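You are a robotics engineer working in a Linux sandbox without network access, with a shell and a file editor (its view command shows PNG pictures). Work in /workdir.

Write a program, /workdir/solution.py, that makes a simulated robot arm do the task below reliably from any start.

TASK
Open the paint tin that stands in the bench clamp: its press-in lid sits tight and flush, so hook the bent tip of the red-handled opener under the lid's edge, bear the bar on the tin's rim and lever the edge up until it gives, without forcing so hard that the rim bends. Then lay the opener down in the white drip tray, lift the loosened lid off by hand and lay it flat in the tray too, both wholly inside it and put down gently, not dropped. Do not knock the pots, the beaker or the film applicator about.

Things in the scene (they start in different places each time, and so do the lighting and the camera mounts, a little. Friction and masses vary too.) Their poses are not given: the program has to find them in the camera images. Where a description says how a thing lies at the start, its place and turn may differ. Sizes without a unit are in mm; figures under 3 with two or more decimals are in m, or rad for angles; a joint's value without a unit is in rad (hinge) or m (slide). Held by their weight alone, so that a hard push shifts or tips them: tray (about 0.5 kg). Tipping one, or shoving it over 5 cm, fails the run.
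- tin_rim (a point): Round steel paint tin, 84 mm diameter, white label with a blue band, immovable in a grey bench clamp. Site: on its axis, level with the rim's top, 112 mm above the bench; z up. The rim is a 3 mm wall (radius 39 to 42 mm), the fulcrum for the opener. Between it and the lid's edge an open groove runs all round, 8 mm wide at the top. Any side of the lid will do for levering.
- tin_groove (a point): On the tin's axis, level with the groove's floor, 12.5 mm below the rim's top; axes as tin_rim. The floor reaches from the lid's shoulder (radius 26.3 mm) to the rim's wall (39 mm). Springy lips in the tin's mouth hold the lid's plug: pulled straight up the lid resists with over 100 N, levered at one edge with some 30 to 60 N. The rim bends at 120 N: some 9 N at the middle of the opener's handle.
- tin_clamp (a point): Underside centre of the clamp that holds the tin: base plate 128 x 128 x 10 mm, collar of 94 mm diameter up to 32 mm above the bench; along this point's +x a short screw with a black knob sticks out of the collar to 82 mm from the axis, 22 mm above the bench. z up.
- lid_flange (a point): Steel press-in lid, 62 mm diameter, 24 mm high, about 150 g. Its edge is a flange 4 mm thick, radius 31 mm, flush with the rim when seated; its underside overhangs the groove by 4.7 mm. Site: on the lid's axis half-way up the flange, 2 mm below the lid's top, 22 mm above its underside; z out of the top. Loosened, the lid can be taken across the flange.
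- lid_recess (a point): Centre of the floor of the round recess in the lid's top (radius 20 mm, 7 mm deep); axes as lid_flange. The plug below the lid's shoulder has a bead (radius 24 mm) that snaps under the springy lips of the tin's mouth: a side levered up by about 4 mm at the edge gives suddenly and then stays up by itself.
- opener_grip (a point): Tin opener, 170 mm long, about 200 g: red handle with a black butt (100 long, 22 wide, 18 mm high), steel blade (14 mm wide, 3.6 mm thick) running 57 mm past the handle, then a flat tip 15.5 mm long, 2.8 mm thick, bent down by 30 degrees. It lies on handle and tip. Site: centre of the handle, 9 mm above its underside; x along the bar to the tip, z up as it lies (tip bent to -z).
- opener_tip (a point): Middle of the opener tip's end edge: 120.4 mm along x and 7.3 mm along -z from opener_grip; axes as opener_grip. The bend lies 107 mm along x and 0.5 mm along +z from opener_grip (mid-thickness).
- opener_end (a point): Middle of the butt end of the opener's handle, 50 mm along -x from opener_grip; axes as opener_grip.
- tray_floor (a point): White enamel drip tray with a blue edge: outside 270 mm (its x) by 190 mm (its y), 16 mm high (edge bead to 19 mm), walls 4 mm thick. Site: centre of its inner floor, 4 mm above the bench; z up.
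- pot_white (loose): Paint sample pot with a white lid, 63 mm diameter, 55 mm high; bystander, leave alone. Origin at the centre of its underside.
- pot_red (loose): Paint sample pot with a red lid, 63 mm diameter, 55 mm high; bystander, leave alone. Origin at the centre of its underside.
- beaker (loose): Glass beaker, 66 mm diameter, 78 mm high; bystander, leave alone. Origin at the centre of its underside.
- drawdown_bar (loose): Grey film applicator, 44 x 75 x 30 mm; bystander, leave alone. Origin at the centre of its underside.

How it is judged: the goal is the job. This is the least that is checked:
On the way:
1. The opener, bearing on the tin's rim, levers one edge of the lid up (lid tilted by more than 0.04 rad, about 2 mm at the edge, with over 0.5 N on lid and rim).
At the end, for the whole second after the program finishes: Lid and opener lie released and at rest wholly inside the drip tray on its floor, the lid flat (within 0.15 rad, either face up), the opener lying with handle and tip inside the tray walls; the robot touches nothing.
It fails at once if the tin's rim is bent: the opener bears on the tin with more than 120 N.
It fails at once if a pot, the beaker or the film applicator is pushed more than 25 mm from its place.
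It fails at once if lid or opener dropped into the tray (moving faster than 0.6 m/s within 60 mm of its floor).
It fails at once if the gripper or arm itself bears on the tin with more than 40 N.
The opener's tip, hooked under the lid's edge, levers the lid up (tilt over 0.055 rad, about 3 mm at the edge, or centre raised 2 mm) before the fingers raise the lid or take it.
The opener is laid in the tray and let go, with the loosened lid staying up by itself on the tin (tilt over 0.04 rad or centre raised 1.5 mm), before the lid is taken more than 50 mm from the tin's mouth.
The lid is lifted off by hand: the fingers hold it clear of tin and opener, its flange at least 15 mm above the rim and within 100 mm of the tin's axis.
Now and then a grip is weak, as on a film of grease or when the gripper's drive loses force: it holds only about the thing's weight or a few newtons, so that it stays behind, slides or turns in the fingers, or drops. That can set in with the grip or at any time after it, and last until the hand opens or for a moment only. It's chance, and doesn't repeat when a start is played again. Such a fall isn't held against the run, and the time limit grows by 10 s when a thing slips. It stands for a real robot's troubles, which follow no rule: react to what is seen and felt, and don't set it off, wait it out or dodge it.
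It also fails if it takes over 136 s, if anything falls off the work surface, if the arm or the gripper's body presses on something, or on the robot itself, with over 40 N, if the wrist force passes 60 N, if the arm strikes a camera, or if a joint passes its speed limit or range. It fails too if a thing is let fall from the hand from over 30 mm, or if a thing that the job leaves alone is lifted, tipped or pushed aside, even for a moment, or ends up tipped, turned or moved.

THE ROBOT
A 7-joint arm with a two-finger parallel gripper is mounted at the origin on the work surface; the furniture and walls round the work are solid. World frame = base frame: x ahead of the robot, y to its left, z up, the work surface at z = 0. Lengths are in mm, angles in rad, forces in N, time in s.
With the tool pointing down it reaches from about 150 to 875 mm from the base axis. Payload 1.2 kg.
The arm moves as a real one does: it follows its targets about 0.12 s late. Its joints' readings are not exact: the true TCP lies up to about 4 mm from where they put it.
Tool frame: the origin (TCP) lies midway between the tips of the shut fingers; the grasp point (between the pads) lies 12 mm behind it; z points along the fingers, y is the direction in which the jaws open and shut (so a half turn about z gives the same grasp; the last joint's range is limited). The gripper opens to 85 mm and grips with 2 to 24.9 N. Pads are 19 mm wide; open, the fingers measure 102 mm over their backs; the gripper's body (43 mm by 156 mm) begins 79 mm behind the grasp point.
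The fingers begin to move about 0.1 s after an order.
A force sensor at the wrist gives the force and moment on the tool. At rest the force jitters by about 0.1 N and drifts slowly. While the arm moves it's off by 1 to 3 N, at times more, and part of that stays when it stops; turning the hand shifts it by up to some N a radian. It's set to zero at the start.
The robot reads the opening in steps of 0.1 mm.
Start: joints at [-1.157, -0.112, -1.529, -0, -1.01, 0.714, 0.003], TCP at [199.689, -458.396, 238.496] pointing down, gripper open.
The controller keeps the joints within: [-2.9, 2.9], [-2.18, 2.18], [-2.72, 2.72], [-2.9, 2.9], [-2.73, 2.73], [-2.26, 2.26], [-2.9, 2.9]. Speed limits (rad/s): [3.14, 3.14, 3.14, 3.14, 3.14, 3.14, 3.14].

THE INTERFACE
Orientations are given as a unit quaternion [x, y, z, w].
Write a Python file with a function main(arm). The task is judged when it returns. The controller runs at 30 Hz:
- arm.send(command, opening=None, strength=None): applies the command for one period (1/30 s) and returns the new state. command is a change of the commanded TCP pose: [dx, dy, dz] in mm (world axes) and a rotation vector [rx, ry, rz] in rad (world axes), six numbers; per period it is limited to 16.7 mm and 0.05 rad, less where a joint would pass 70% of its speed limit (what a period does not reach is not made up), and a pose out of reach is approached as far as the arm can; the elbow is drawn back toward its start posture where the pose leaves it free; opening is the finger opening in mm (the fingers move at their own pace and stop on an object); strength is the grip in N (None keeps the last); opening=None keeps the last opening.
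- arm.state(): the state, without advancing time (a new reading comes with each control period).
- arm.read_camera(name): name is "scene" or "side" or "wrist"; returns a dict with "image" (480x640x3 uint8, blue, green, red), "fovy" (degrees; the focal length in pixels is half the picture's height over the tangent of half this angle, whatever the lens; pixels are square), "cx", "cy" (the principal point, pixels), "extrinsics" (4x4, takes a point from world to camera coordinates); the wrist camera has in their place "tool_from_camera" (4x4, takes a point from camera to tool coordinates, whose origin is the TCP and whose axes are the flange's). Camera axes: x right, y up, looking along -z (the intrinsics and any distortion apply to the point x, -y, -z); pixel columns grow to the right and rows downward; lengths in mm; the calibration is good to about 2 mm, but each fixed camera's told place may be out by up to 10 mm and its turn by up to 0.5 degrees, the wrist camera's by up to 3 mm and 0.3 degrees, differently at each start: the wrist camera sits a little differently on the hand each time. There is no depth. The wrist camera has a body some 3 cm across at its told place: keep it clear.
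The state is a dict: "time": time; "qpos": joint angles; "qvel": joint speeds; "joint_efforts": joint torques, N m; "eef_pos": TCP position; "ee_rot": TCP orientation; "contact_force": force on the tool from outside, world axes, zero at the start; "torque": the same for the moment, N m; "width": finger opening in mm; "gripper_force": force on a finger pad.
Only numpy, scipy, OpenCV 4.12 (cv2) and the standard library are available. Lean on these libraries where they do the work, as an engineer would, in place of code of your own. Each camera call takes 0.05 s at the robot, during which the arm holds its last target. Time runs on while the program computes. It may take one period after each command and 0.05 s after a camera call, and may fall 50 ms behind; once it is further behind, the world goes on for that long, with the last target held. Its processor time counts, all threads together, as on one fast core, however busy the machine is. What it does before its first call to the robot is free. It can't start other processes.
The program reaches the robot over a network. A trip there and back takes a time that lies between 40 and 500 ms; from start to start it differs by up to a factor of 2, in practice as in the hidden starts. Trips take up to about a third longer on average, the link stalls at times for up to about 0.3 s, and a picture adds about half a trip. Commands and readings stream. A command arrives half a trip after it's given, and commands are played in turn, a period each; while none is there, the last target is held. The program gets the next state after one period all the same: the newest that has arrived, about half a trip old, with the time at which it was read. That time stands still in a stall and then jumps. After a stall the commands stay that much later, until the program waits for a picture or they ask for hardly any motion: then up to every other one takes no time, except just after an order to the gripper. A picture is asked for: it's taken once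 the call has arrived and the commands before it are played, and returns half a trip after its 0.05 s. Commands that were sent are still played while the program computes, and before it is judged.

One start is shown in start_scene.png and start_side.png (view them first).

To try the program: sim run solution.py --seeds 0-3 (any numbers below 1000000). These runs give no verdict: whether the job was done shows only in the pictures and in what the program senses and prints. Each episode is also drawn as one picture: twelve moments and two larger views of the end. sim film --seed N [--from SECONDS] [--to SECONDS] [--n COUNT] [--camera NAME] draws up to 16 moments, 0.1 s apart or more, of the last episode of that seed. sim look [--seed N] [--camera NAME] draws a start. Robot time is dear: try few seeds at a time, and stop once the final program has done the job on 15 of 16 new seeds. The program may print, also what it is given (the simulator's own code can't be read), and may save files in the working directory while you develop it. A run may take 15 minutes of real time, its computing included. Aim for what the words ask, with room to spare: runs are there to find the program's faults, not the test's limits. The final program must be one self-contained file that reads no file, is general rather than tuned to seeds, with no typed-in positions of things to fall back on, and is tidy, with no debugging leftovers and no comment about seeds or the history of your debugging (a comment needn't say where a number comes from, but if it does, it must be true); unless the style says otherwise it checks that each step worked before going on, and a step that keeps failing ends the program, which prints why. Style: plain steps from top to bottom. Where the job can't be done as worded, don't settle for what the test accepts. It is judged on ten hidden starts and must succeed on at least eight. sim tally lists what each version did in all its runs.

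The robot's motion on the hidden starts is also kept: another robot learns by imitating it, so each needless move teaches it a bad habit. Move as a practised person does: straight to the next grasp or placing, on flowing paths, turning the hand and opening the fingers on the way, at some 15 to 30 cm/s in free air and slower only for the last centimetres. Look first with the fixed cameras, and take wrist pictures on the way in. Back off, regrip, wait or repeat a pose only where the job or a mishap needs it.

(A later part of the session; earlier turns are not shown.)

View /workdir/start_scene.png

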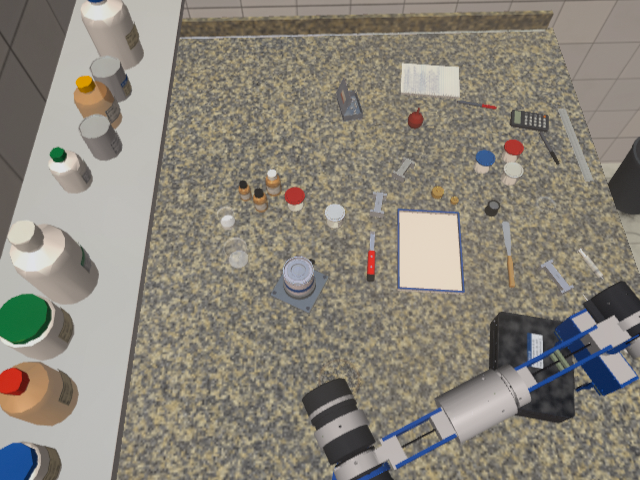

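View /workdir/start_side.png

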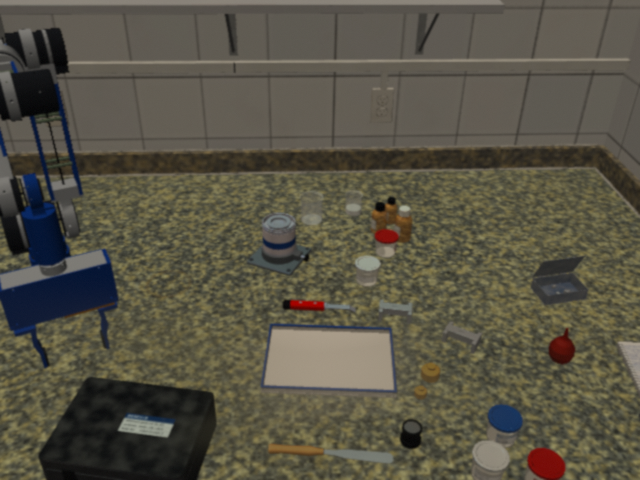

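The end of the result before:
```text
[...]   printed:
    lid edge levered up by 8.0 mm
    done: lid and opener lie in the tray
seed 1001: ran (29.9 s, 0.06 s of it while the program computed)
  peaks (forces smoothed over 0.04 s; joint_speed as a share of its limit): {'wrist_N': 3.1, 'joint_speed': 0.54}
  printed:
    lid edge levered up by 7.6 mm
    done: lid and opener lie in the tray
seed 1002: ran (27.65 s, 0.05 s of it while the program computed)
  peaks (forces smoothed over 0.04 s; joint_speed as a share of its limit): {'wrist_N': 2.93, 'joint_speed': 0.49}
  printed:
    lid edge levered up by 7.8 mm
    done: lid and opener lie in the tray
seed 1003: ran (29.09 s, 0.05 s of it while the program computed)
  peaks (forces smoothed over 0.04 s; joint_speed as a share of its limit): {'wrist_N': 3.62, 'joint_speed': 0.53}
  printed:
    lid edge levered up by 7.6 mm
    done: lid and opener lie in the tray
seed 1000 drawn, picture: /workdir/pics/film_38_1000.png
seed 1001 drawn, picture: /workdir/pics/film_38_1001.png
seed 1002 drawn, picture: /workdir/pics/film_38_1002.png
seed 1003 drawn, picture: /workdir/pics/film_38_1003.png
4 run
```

```bash
cd /workdir; cat > ends.py <<'E'
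import sys,glob,cv2,numpy as np,os
rows=[]
for s in sys.argv[1:]:
    f=max(glob.glob(f'pics/film_*_{s}.png'),key=os.path.getmtime);im=cv2.imread(f)
    z=lambda a:cv2.resize(a,(480,360),interpolation=cv2.INTER_CUBIC)
    r=np.hstack([z(im[50:185,70:250]),z(im[500:635,970:1150]),z(im[675:,:600]),z(im[675:,600:])]);cv2.putText(r,s,(5,25),0,.8,(0,255,255),2);rows.append(r)
cv2.imwrite('m.png',np.vstack(rows))
E
python3 ends.py 1000 1001 1002 1003
```

View /workdir/m.png

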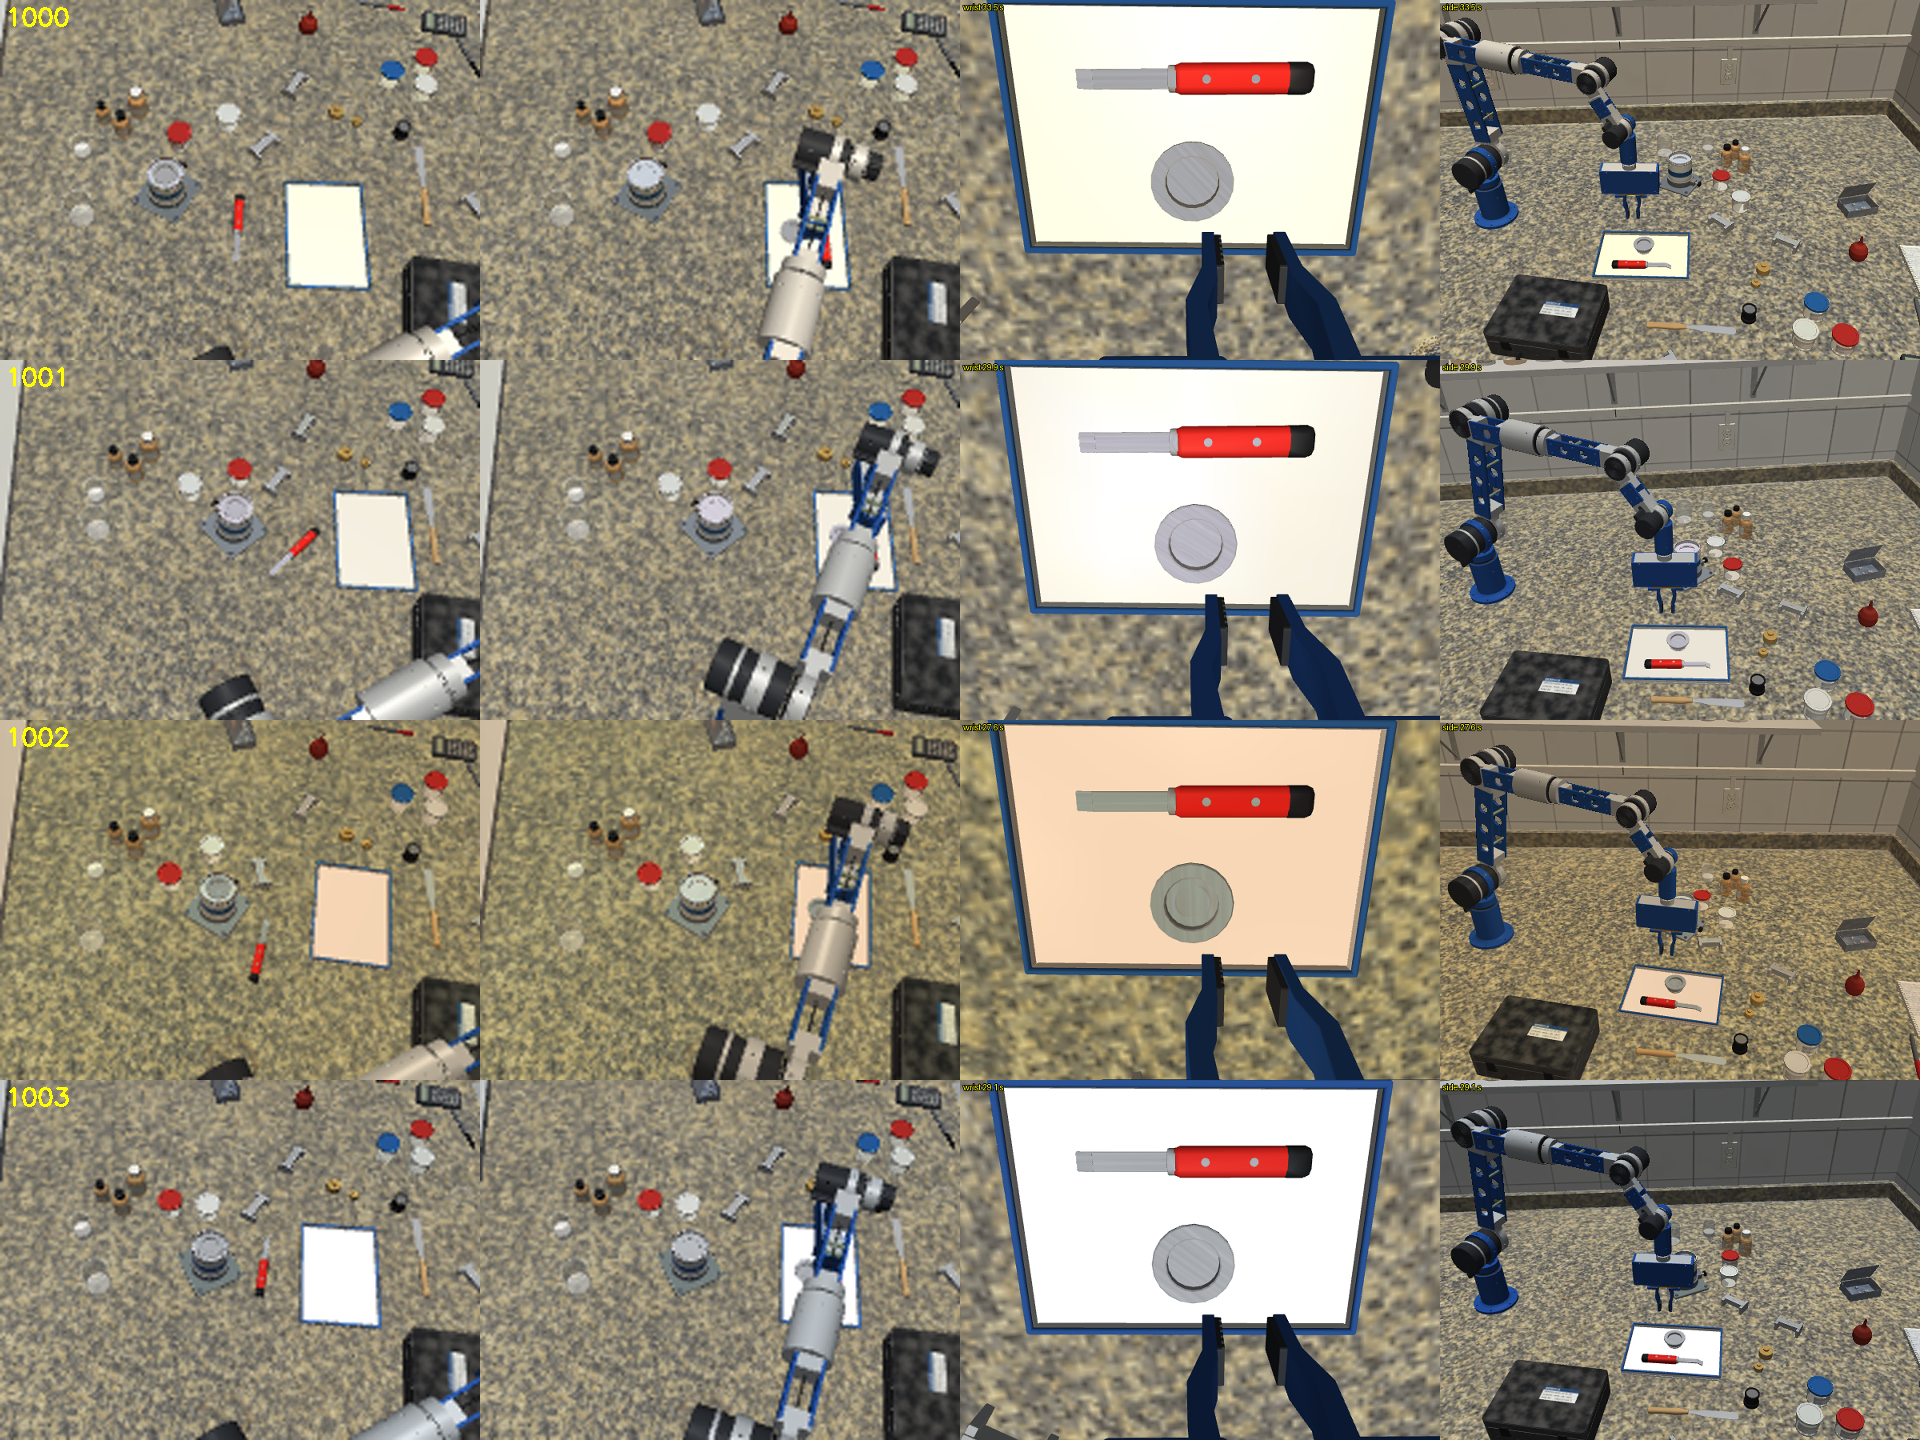

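```bash
cd /workdir; sim run solution.py --seeds 1004-1007 | grep -v drawn; python3 ends.py 1004 1005 1006 1007
```

View /workdir/m.png

```text
seed 1004: ran (31.6 s, 0.05 s of it while the program computed)
  peaks (forces smoothed over 0.04 s; joint_speed as a share of its limit): {'wrist_N': 3.58, 'joint_speed': 0.54}
  printed:
    the opener slipped or the lid did not give: taking a fresh grip
    lid edge levered up by 7.3 mm
    done: lid and opener lie in the tray
seed 1005: ran (32.32 s, 0.11 s of it while the program computed)
  peaks (forces smoothed over 0.04 s; joint_speed as a share of its limit): {'wrist_N': 3.84, 'joint_speed': 0.48}
  printed:
    lid edge levered up by 7.6 mm
    done: lid and opener lie in the tray
seed 1006: ran (29.77 s, 0.06 s of it while the program computed)
  peaks (forces smoothed over 0.04 s; joint_speed as a share of its limit): {'wrist_N': 3.7, 'joint_speed': 0.38}
  printed:
    lid edge levered up by 7.7 mm
    done: lid and opener lie in the tray
seed 1007: ran (29.24 s, 0.05 s of it while the program computed)
  peaks (forces smoothed over 0.04 s; joint_speed as a share of its limit): {'wrist_N': 4.39, 'joint_speed': 0.44}
  printed:
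    lid edge levered up by 7.5 mm
    done: lid and opener lie in the tray
4 run
```

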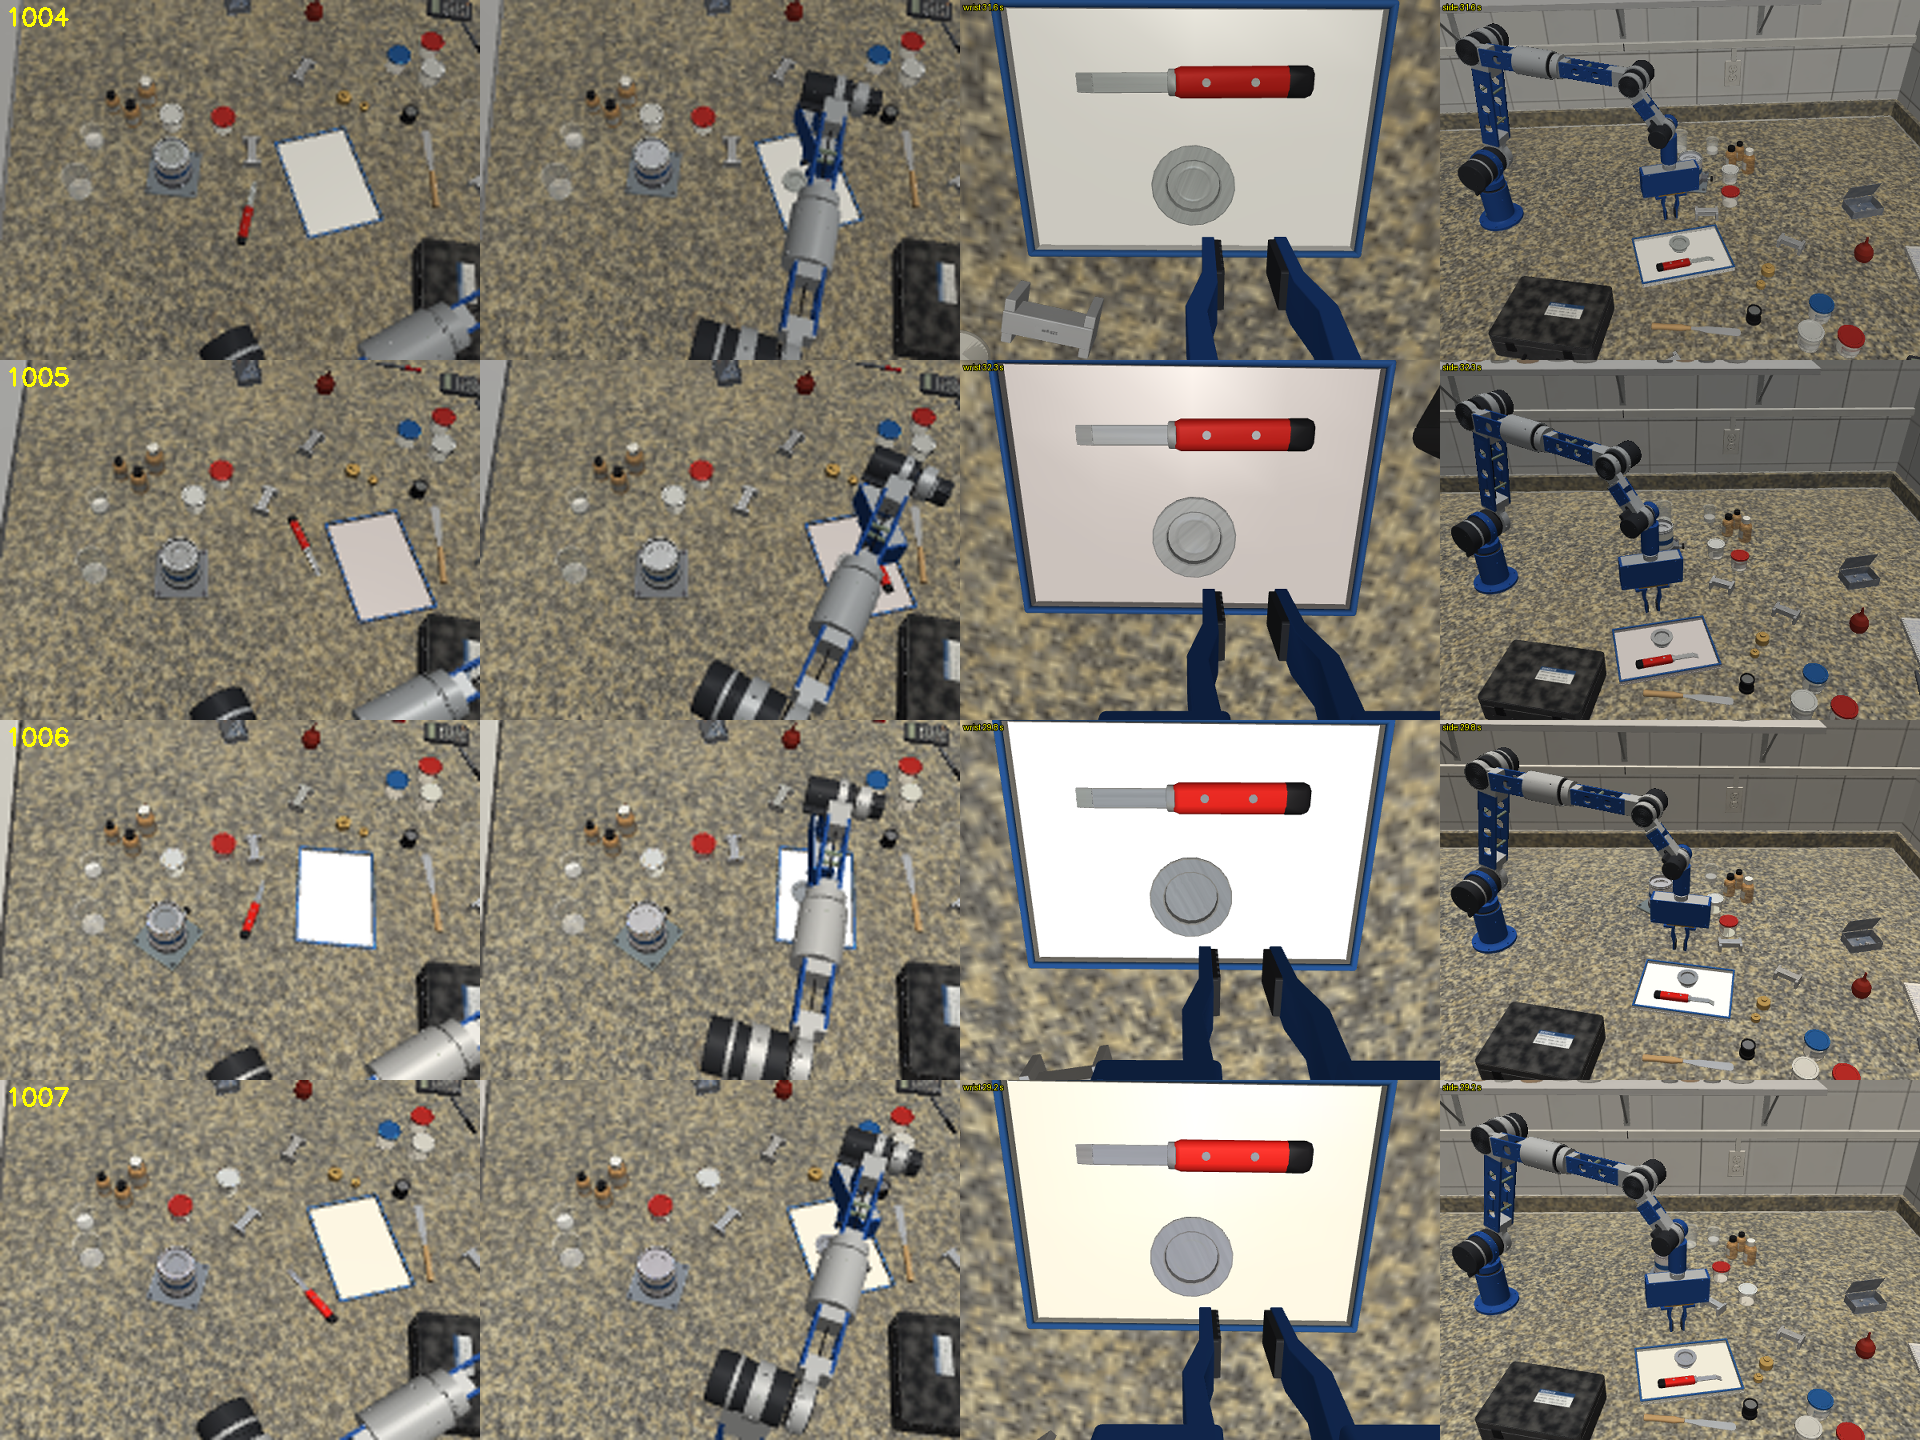

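```bash
cd /workdir; sim film --seed 1004 --from 4.5 --to 10 --n 12 --camera wrist; cp $(ls -t pics/part_*_1004.png | head -1) a.png; sim run solution.py --seeds 1008-1011 | grep -v drawn; python3 ends.py 1008 1009 1010 1011
```

View /workdir/a.png

View /workdir/m.png

```text
picture: /workdir/pics/part_5_1004.png
seed 1008: ran (28.66 s, 0.06 s of it while the program computed)
  peaks (forces smoothed over 0.04 s; joint_speed as a share of its limit): {'wrist_N': 3.7, 'joint_speed': 0.64}
  printed:
    lid edge levered up by 8.2 mm
    done: lid and opener lie in the tray
seed 1009: ran (30.91 s, 0.06 s of it while the program computed)
  peaks (forces smoothed over 0.04 s; joint_speed as a share of its limit): {'wrist_N': 2.9, 'joint_speed': 0.37}
  printed:
    lid edge levered up by 7.5 mm
    done: lid and opener lie in the tray
seed 1010: ran (32.92 s, 0.06 s of it while the program computed)
  peaks (forces smoothed over 0.04 s; joint_speed as a share of its limit): {'wrist_N': 6.9, 'joint_speed': 0.55}
  printed:
    lid edge levered up by 7.6 mm
    done: lid and opener lie in the tray
seed 1011: ran (29.74 s, 0.06 s of it while the program computed)
  peaks (forces smoothed over 0.04 s; joint_speed as a share of its limit): {'wrist_N': 3.32, 'joint_speed': 0.41}
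  printed:
    lid edge levered up by 8.0 mm
    done: lid and opener lie in the tray
4 run
```

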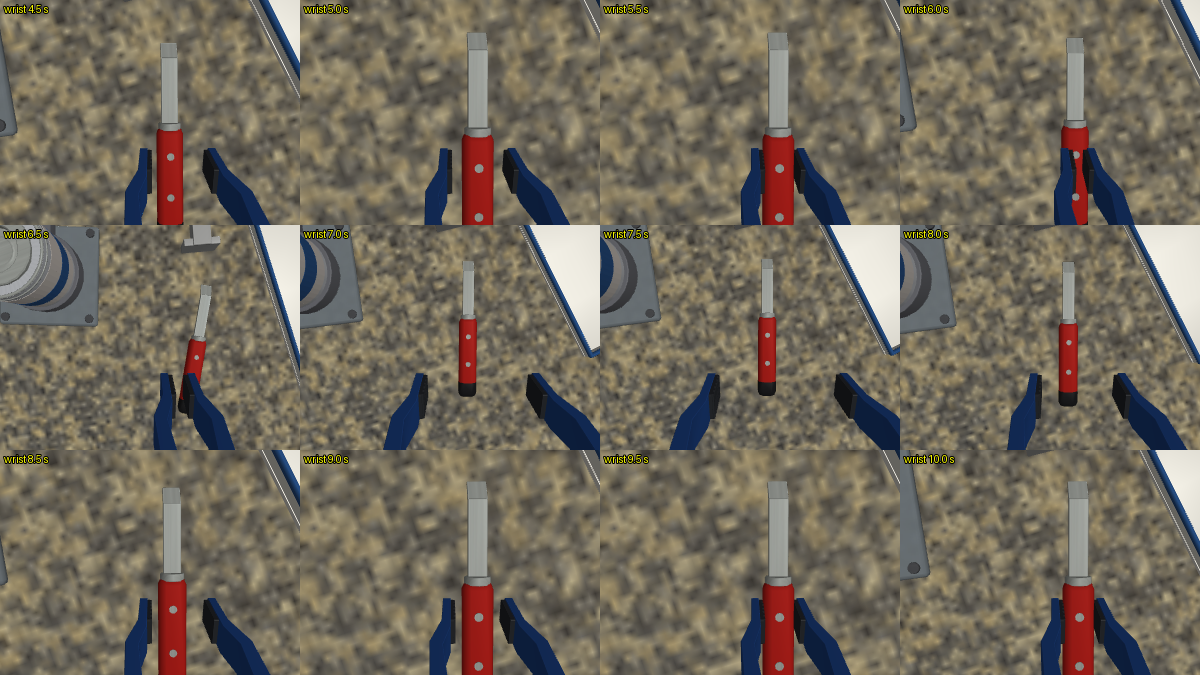

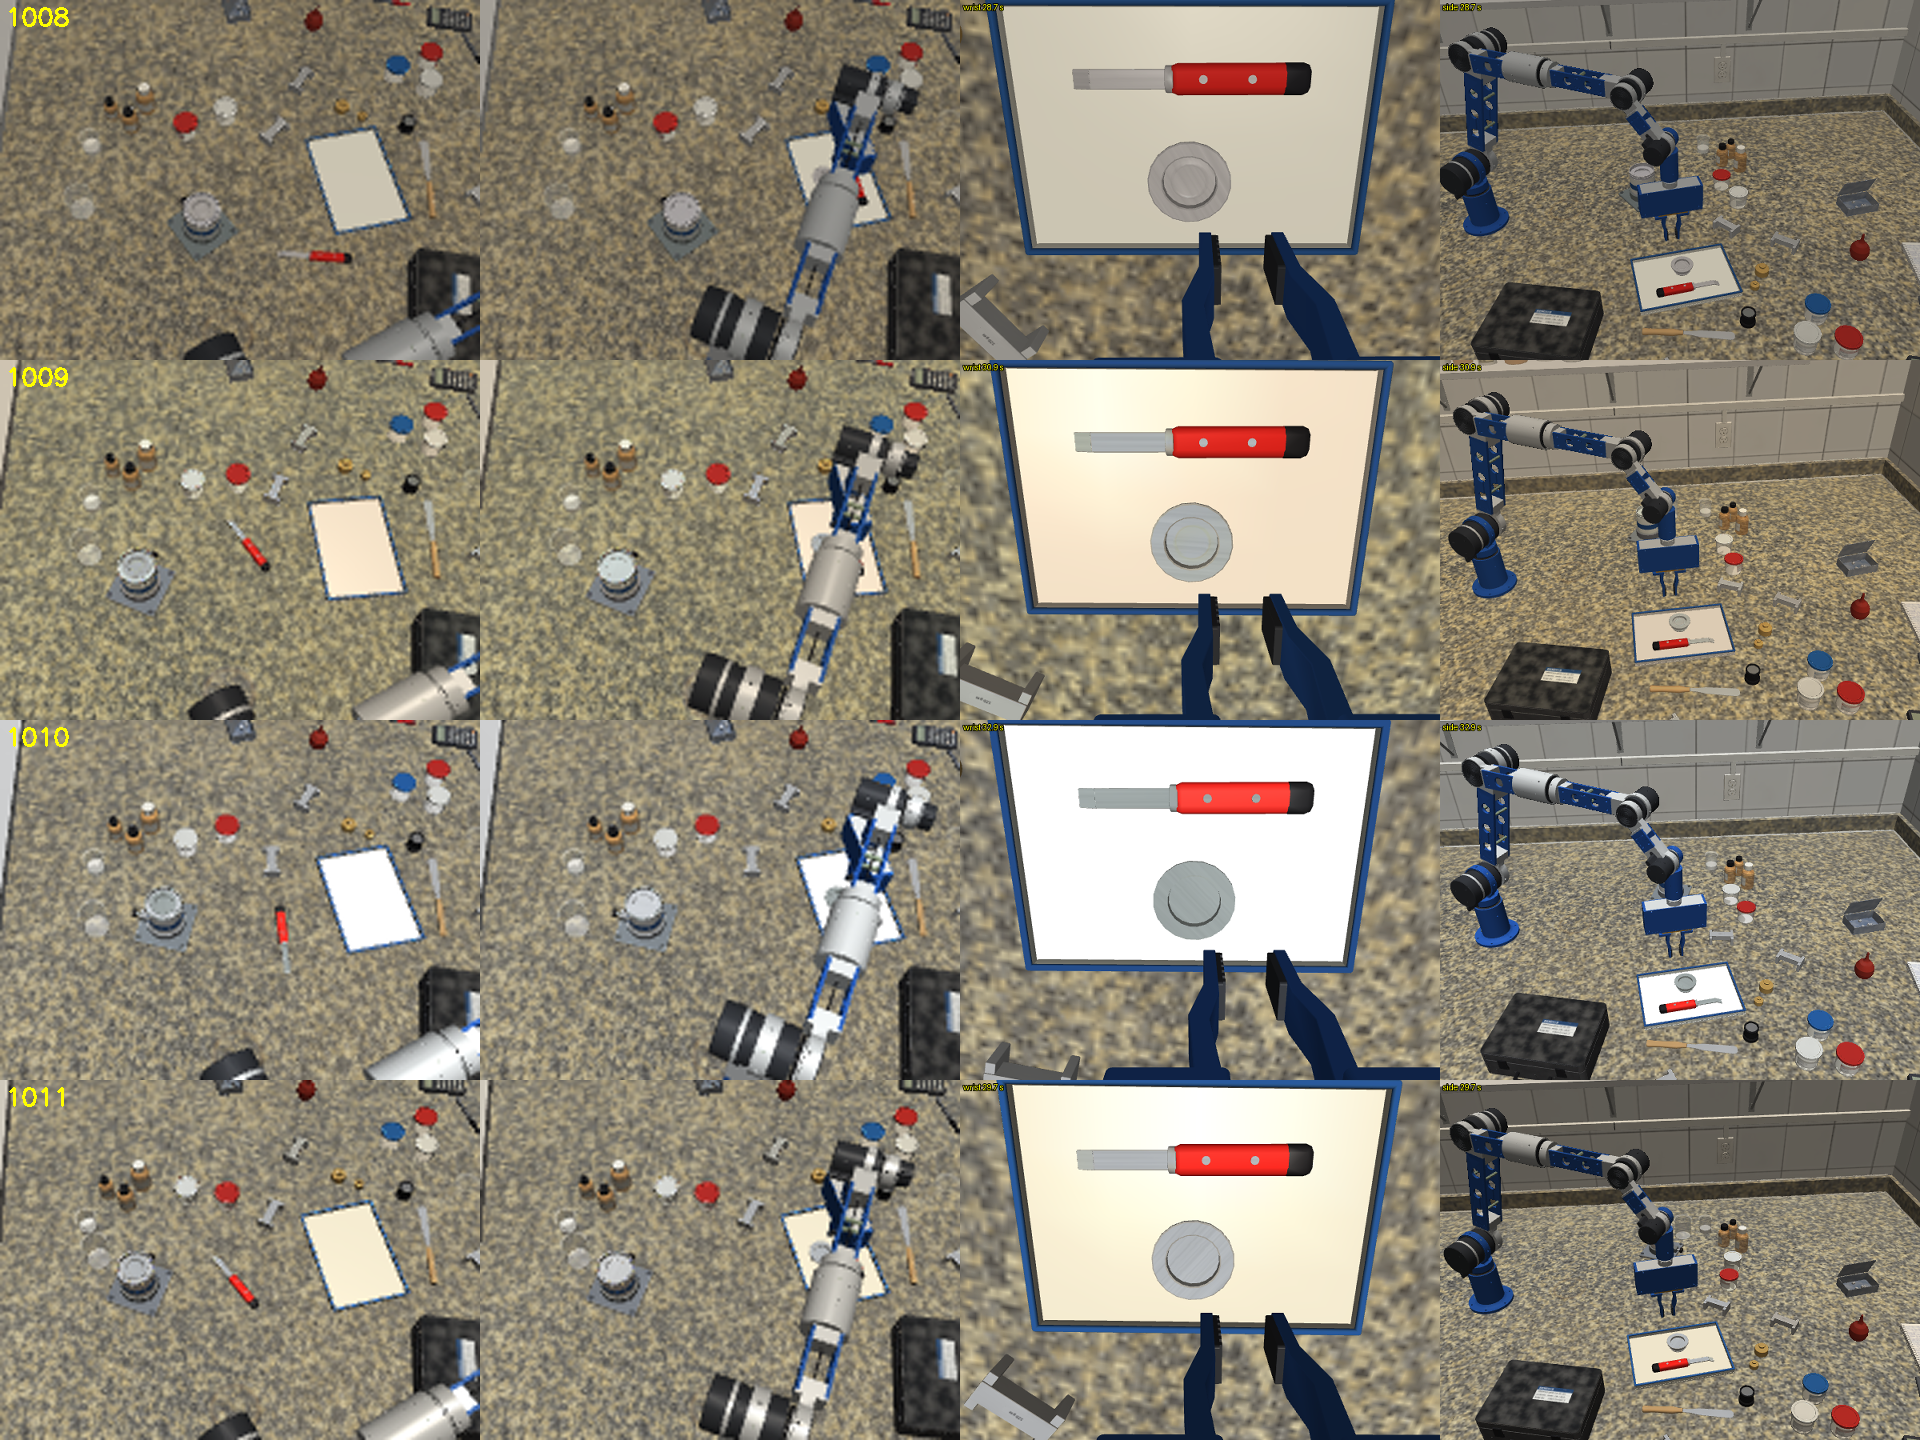

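```bash
cd /workdir; sim run solution.py --seeds 1012-1015 | grep -v drawn; python3 ends.py 1012 1013 1014 1015; sim tally | tail -30
```

View /workdir/m.png

```text
seed 1012: ran (30.82 s, 0.05 s of it while the program computed)
  peaks (forces smoothed over 0.04 s; joint_speed as a share of its limit): {'wrist_N': 3.49, 'joint_speed': 0.51}
  printed:
    lid edge levered up by 7.8 mm
    done: lid and opener lie in the tray
seed 1013: ran (35.36 s)
  peaks (forces smoothed over 0.04 s; joint_speed as a share of its limit): {'wrist_N': 4.94, 'joint_speed': 0.58}
  printed:
    the opener slipped or the lid did not give: taking a fresh grip
    lid edge levered up by 7.4 mm
    done: lid and opener lie in the tray
seed 1014: ran (33.59 s, 0.05 s of it while the program computed)
  peaks (forces smoothed over 0.04 s; joint_speed as a share of its limit): {'wrist_N': 3.07, 'joint_speed': 0.65}
  printed:
    lid edge levered up by 8.4 mm
    done: lid and opener lie in the tray
seed 1015: ran (31.27 s, 0.05 s of it while the program computed)
  peaks (forces smoothed over 0.04 s; joint_speed as a share of its limit): {'wrist_N': 4.16, 'joint_speed': 0.49}
  printed:
    lid edge levered up by 7.6 mm
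    done: lid and opener lie in the tray
4 run
versions 1-8: 8 runs
version 9, dev.py: 1 runs, on seeds 0; peak wrist force 4 N, highest fall 1 mm, largest shift of a thing to be left alone 0 mm
version 10, dev.py: 3 runs, on seeds 1-3; peak wrist force 24 N, highest fall 74 mm, largest shift of a thing to be left alone 1 mm
version 11, dev.py: 2 runs, on seeds 2-3; peak wrist force 4 N, highest fall 0 mm, largest shift of a thing to be left alone 0 mm
version 12, dev.py: 9 runs, on seeds 2,8,48-49,59,102,122,148,162; peak wrist force 13 N, highest fall 0 mm, largest shift of a thing to be left alone 0 mm
version 13, dev.py: 1 runs, on seeds 162; peak wrist force 4 N, highest fall 31 mm, largest shift of a thing to be left alone 0 mm
version 14, dev.py: 1 runs, on seeds 1; peak wrist force 6 N, highest fall 22 mm, largest shift of a thing to be left alone 0 mm
version 15, dev.py: 1 runs, on seeds 1; peak wrist force 4 N, highest fall 21 mm, largest shift of a thing to be left alone 0 mm
version 16, dev.py: 1 runs, on seeds 1; peak wrist force 4 N, highest fall 22 mm, largest shift of a thing to be left alone 0 mm
version 17, dev.py: 2 runs, on seeds 1,48; peak wrist force 7 N, highest fall 48 mm, largest shift of a thing to be left alone 0 mm
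version 18, dev.py: 3 runs, on seeds 27,31,109; peak wrist force 6 N, highest fall 78 mm, largest shift of a thing to be left alone 0 mm
version 19, dev.py: 2 runs, on seeds 27,50; peak wrist force 13 N, highest fall 84 mm, largest shift of a thing to be left alone 0 mm
version 20, solution.py as it stands: 16 runs, on seeds 1000-1015; peak wrist force 7 N, highest fall 0 mm, largest shift of a thing to be left alone 0 mm
```

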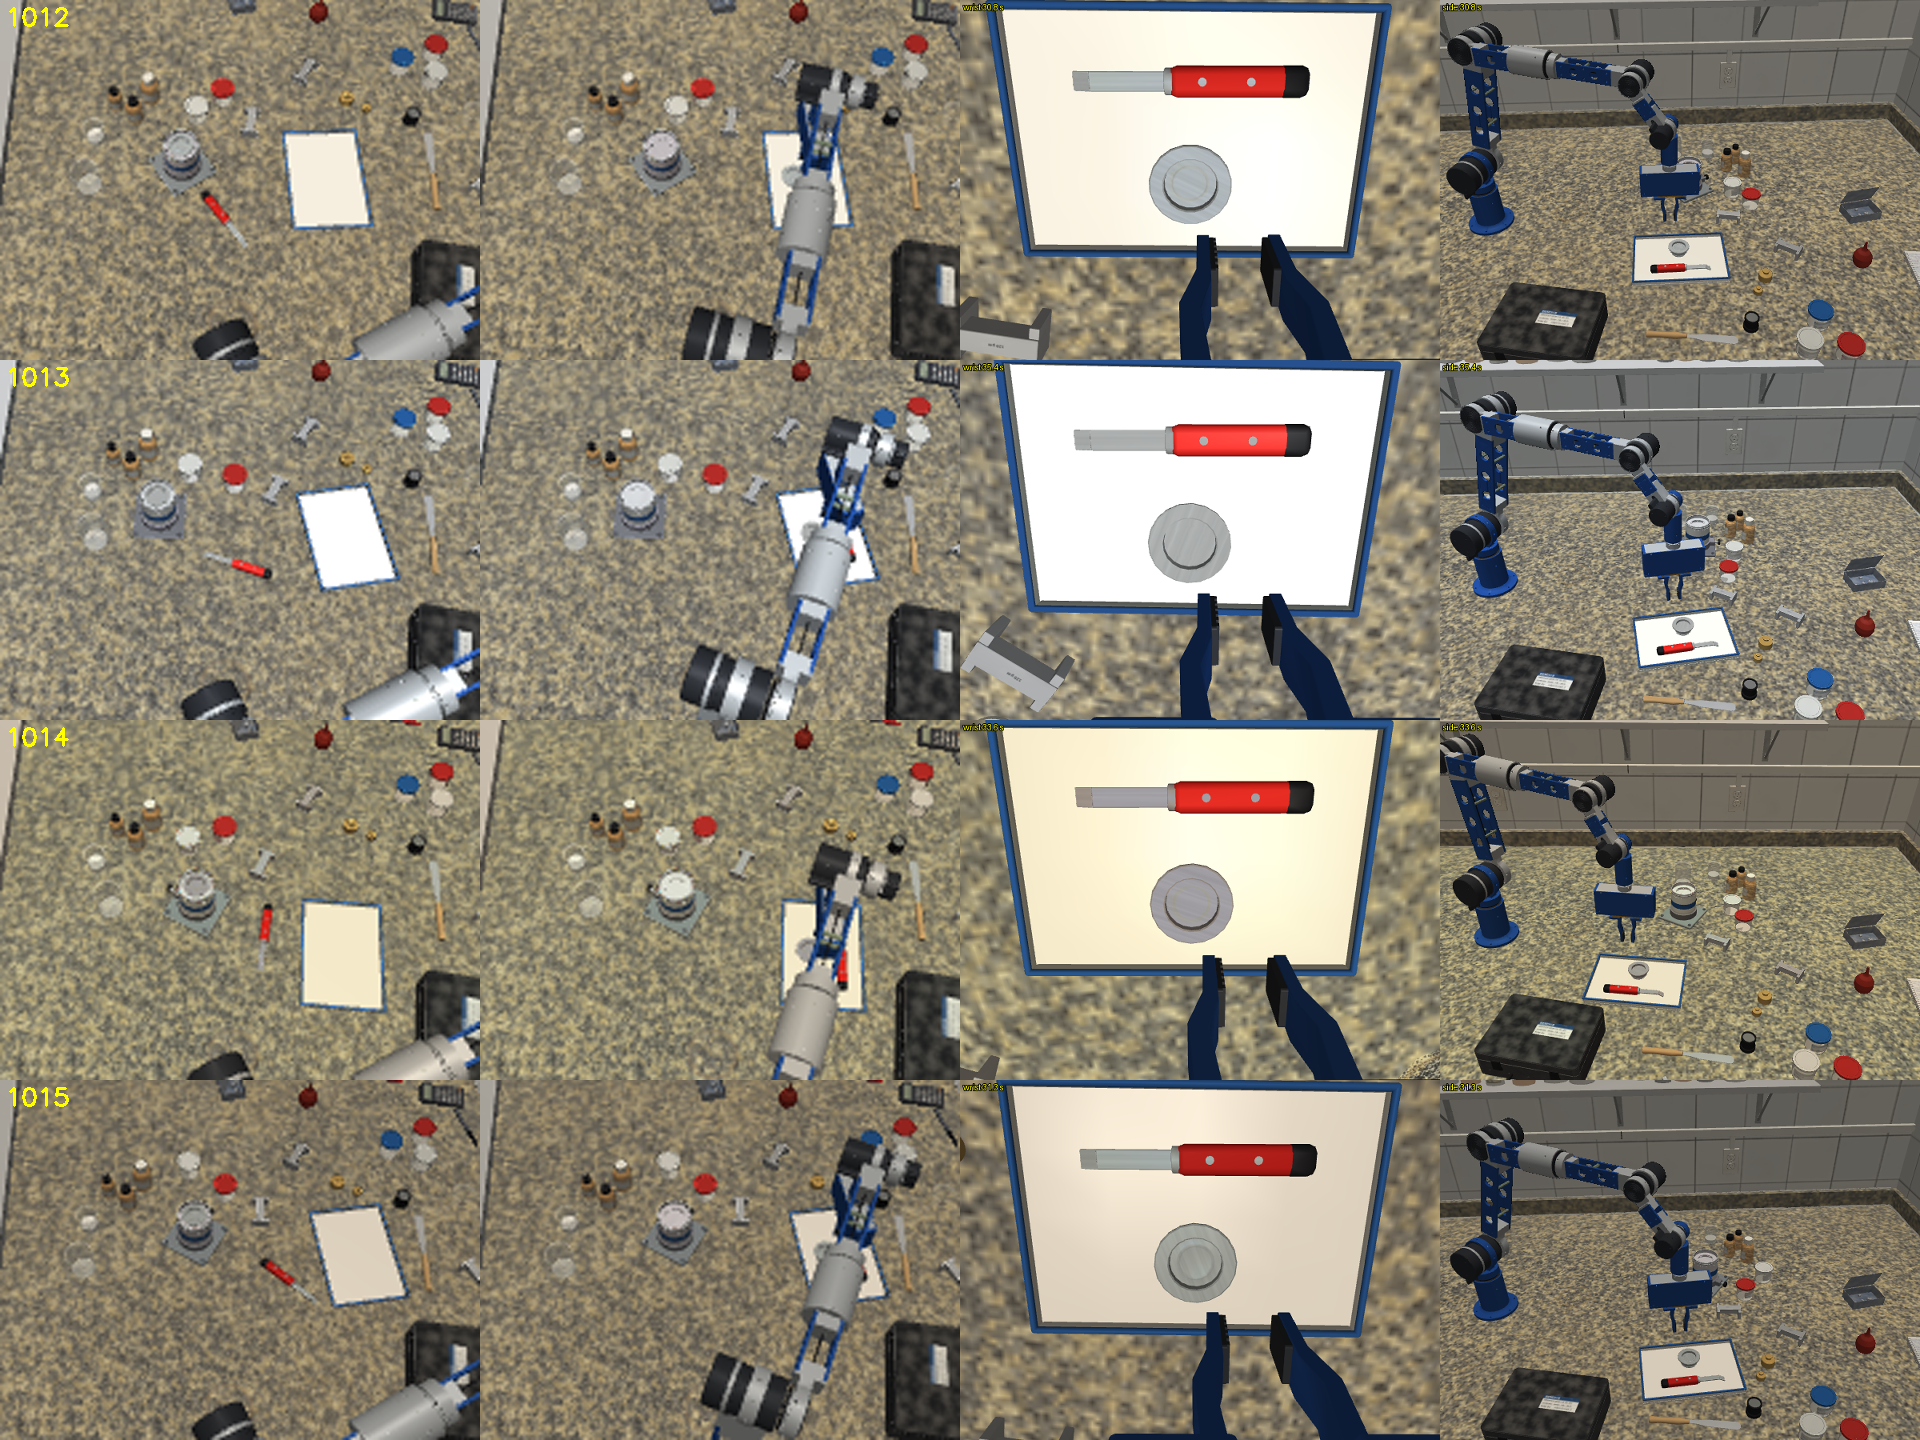

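```bash
cd /workdir; sim film --seed 1013 --from 4.5 --to 11 --n 12 --camera wrist; cp $(ls -t pics/part_*_1013.png | head -1) a.png; grep -niE "seed|debug|open\(|pickle" solution.py; wc -l solution.py
```

View /workdir/a.png

```text
picture: /workdir/pics/part_6_1013.png
856 solution.py
```

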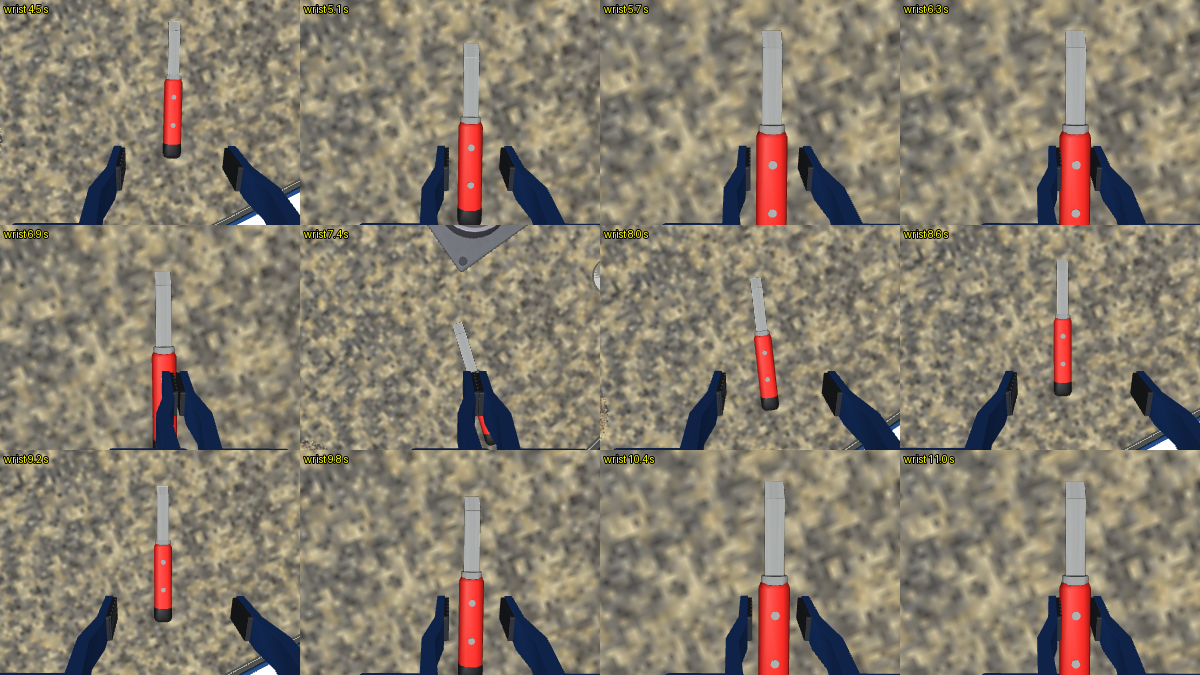

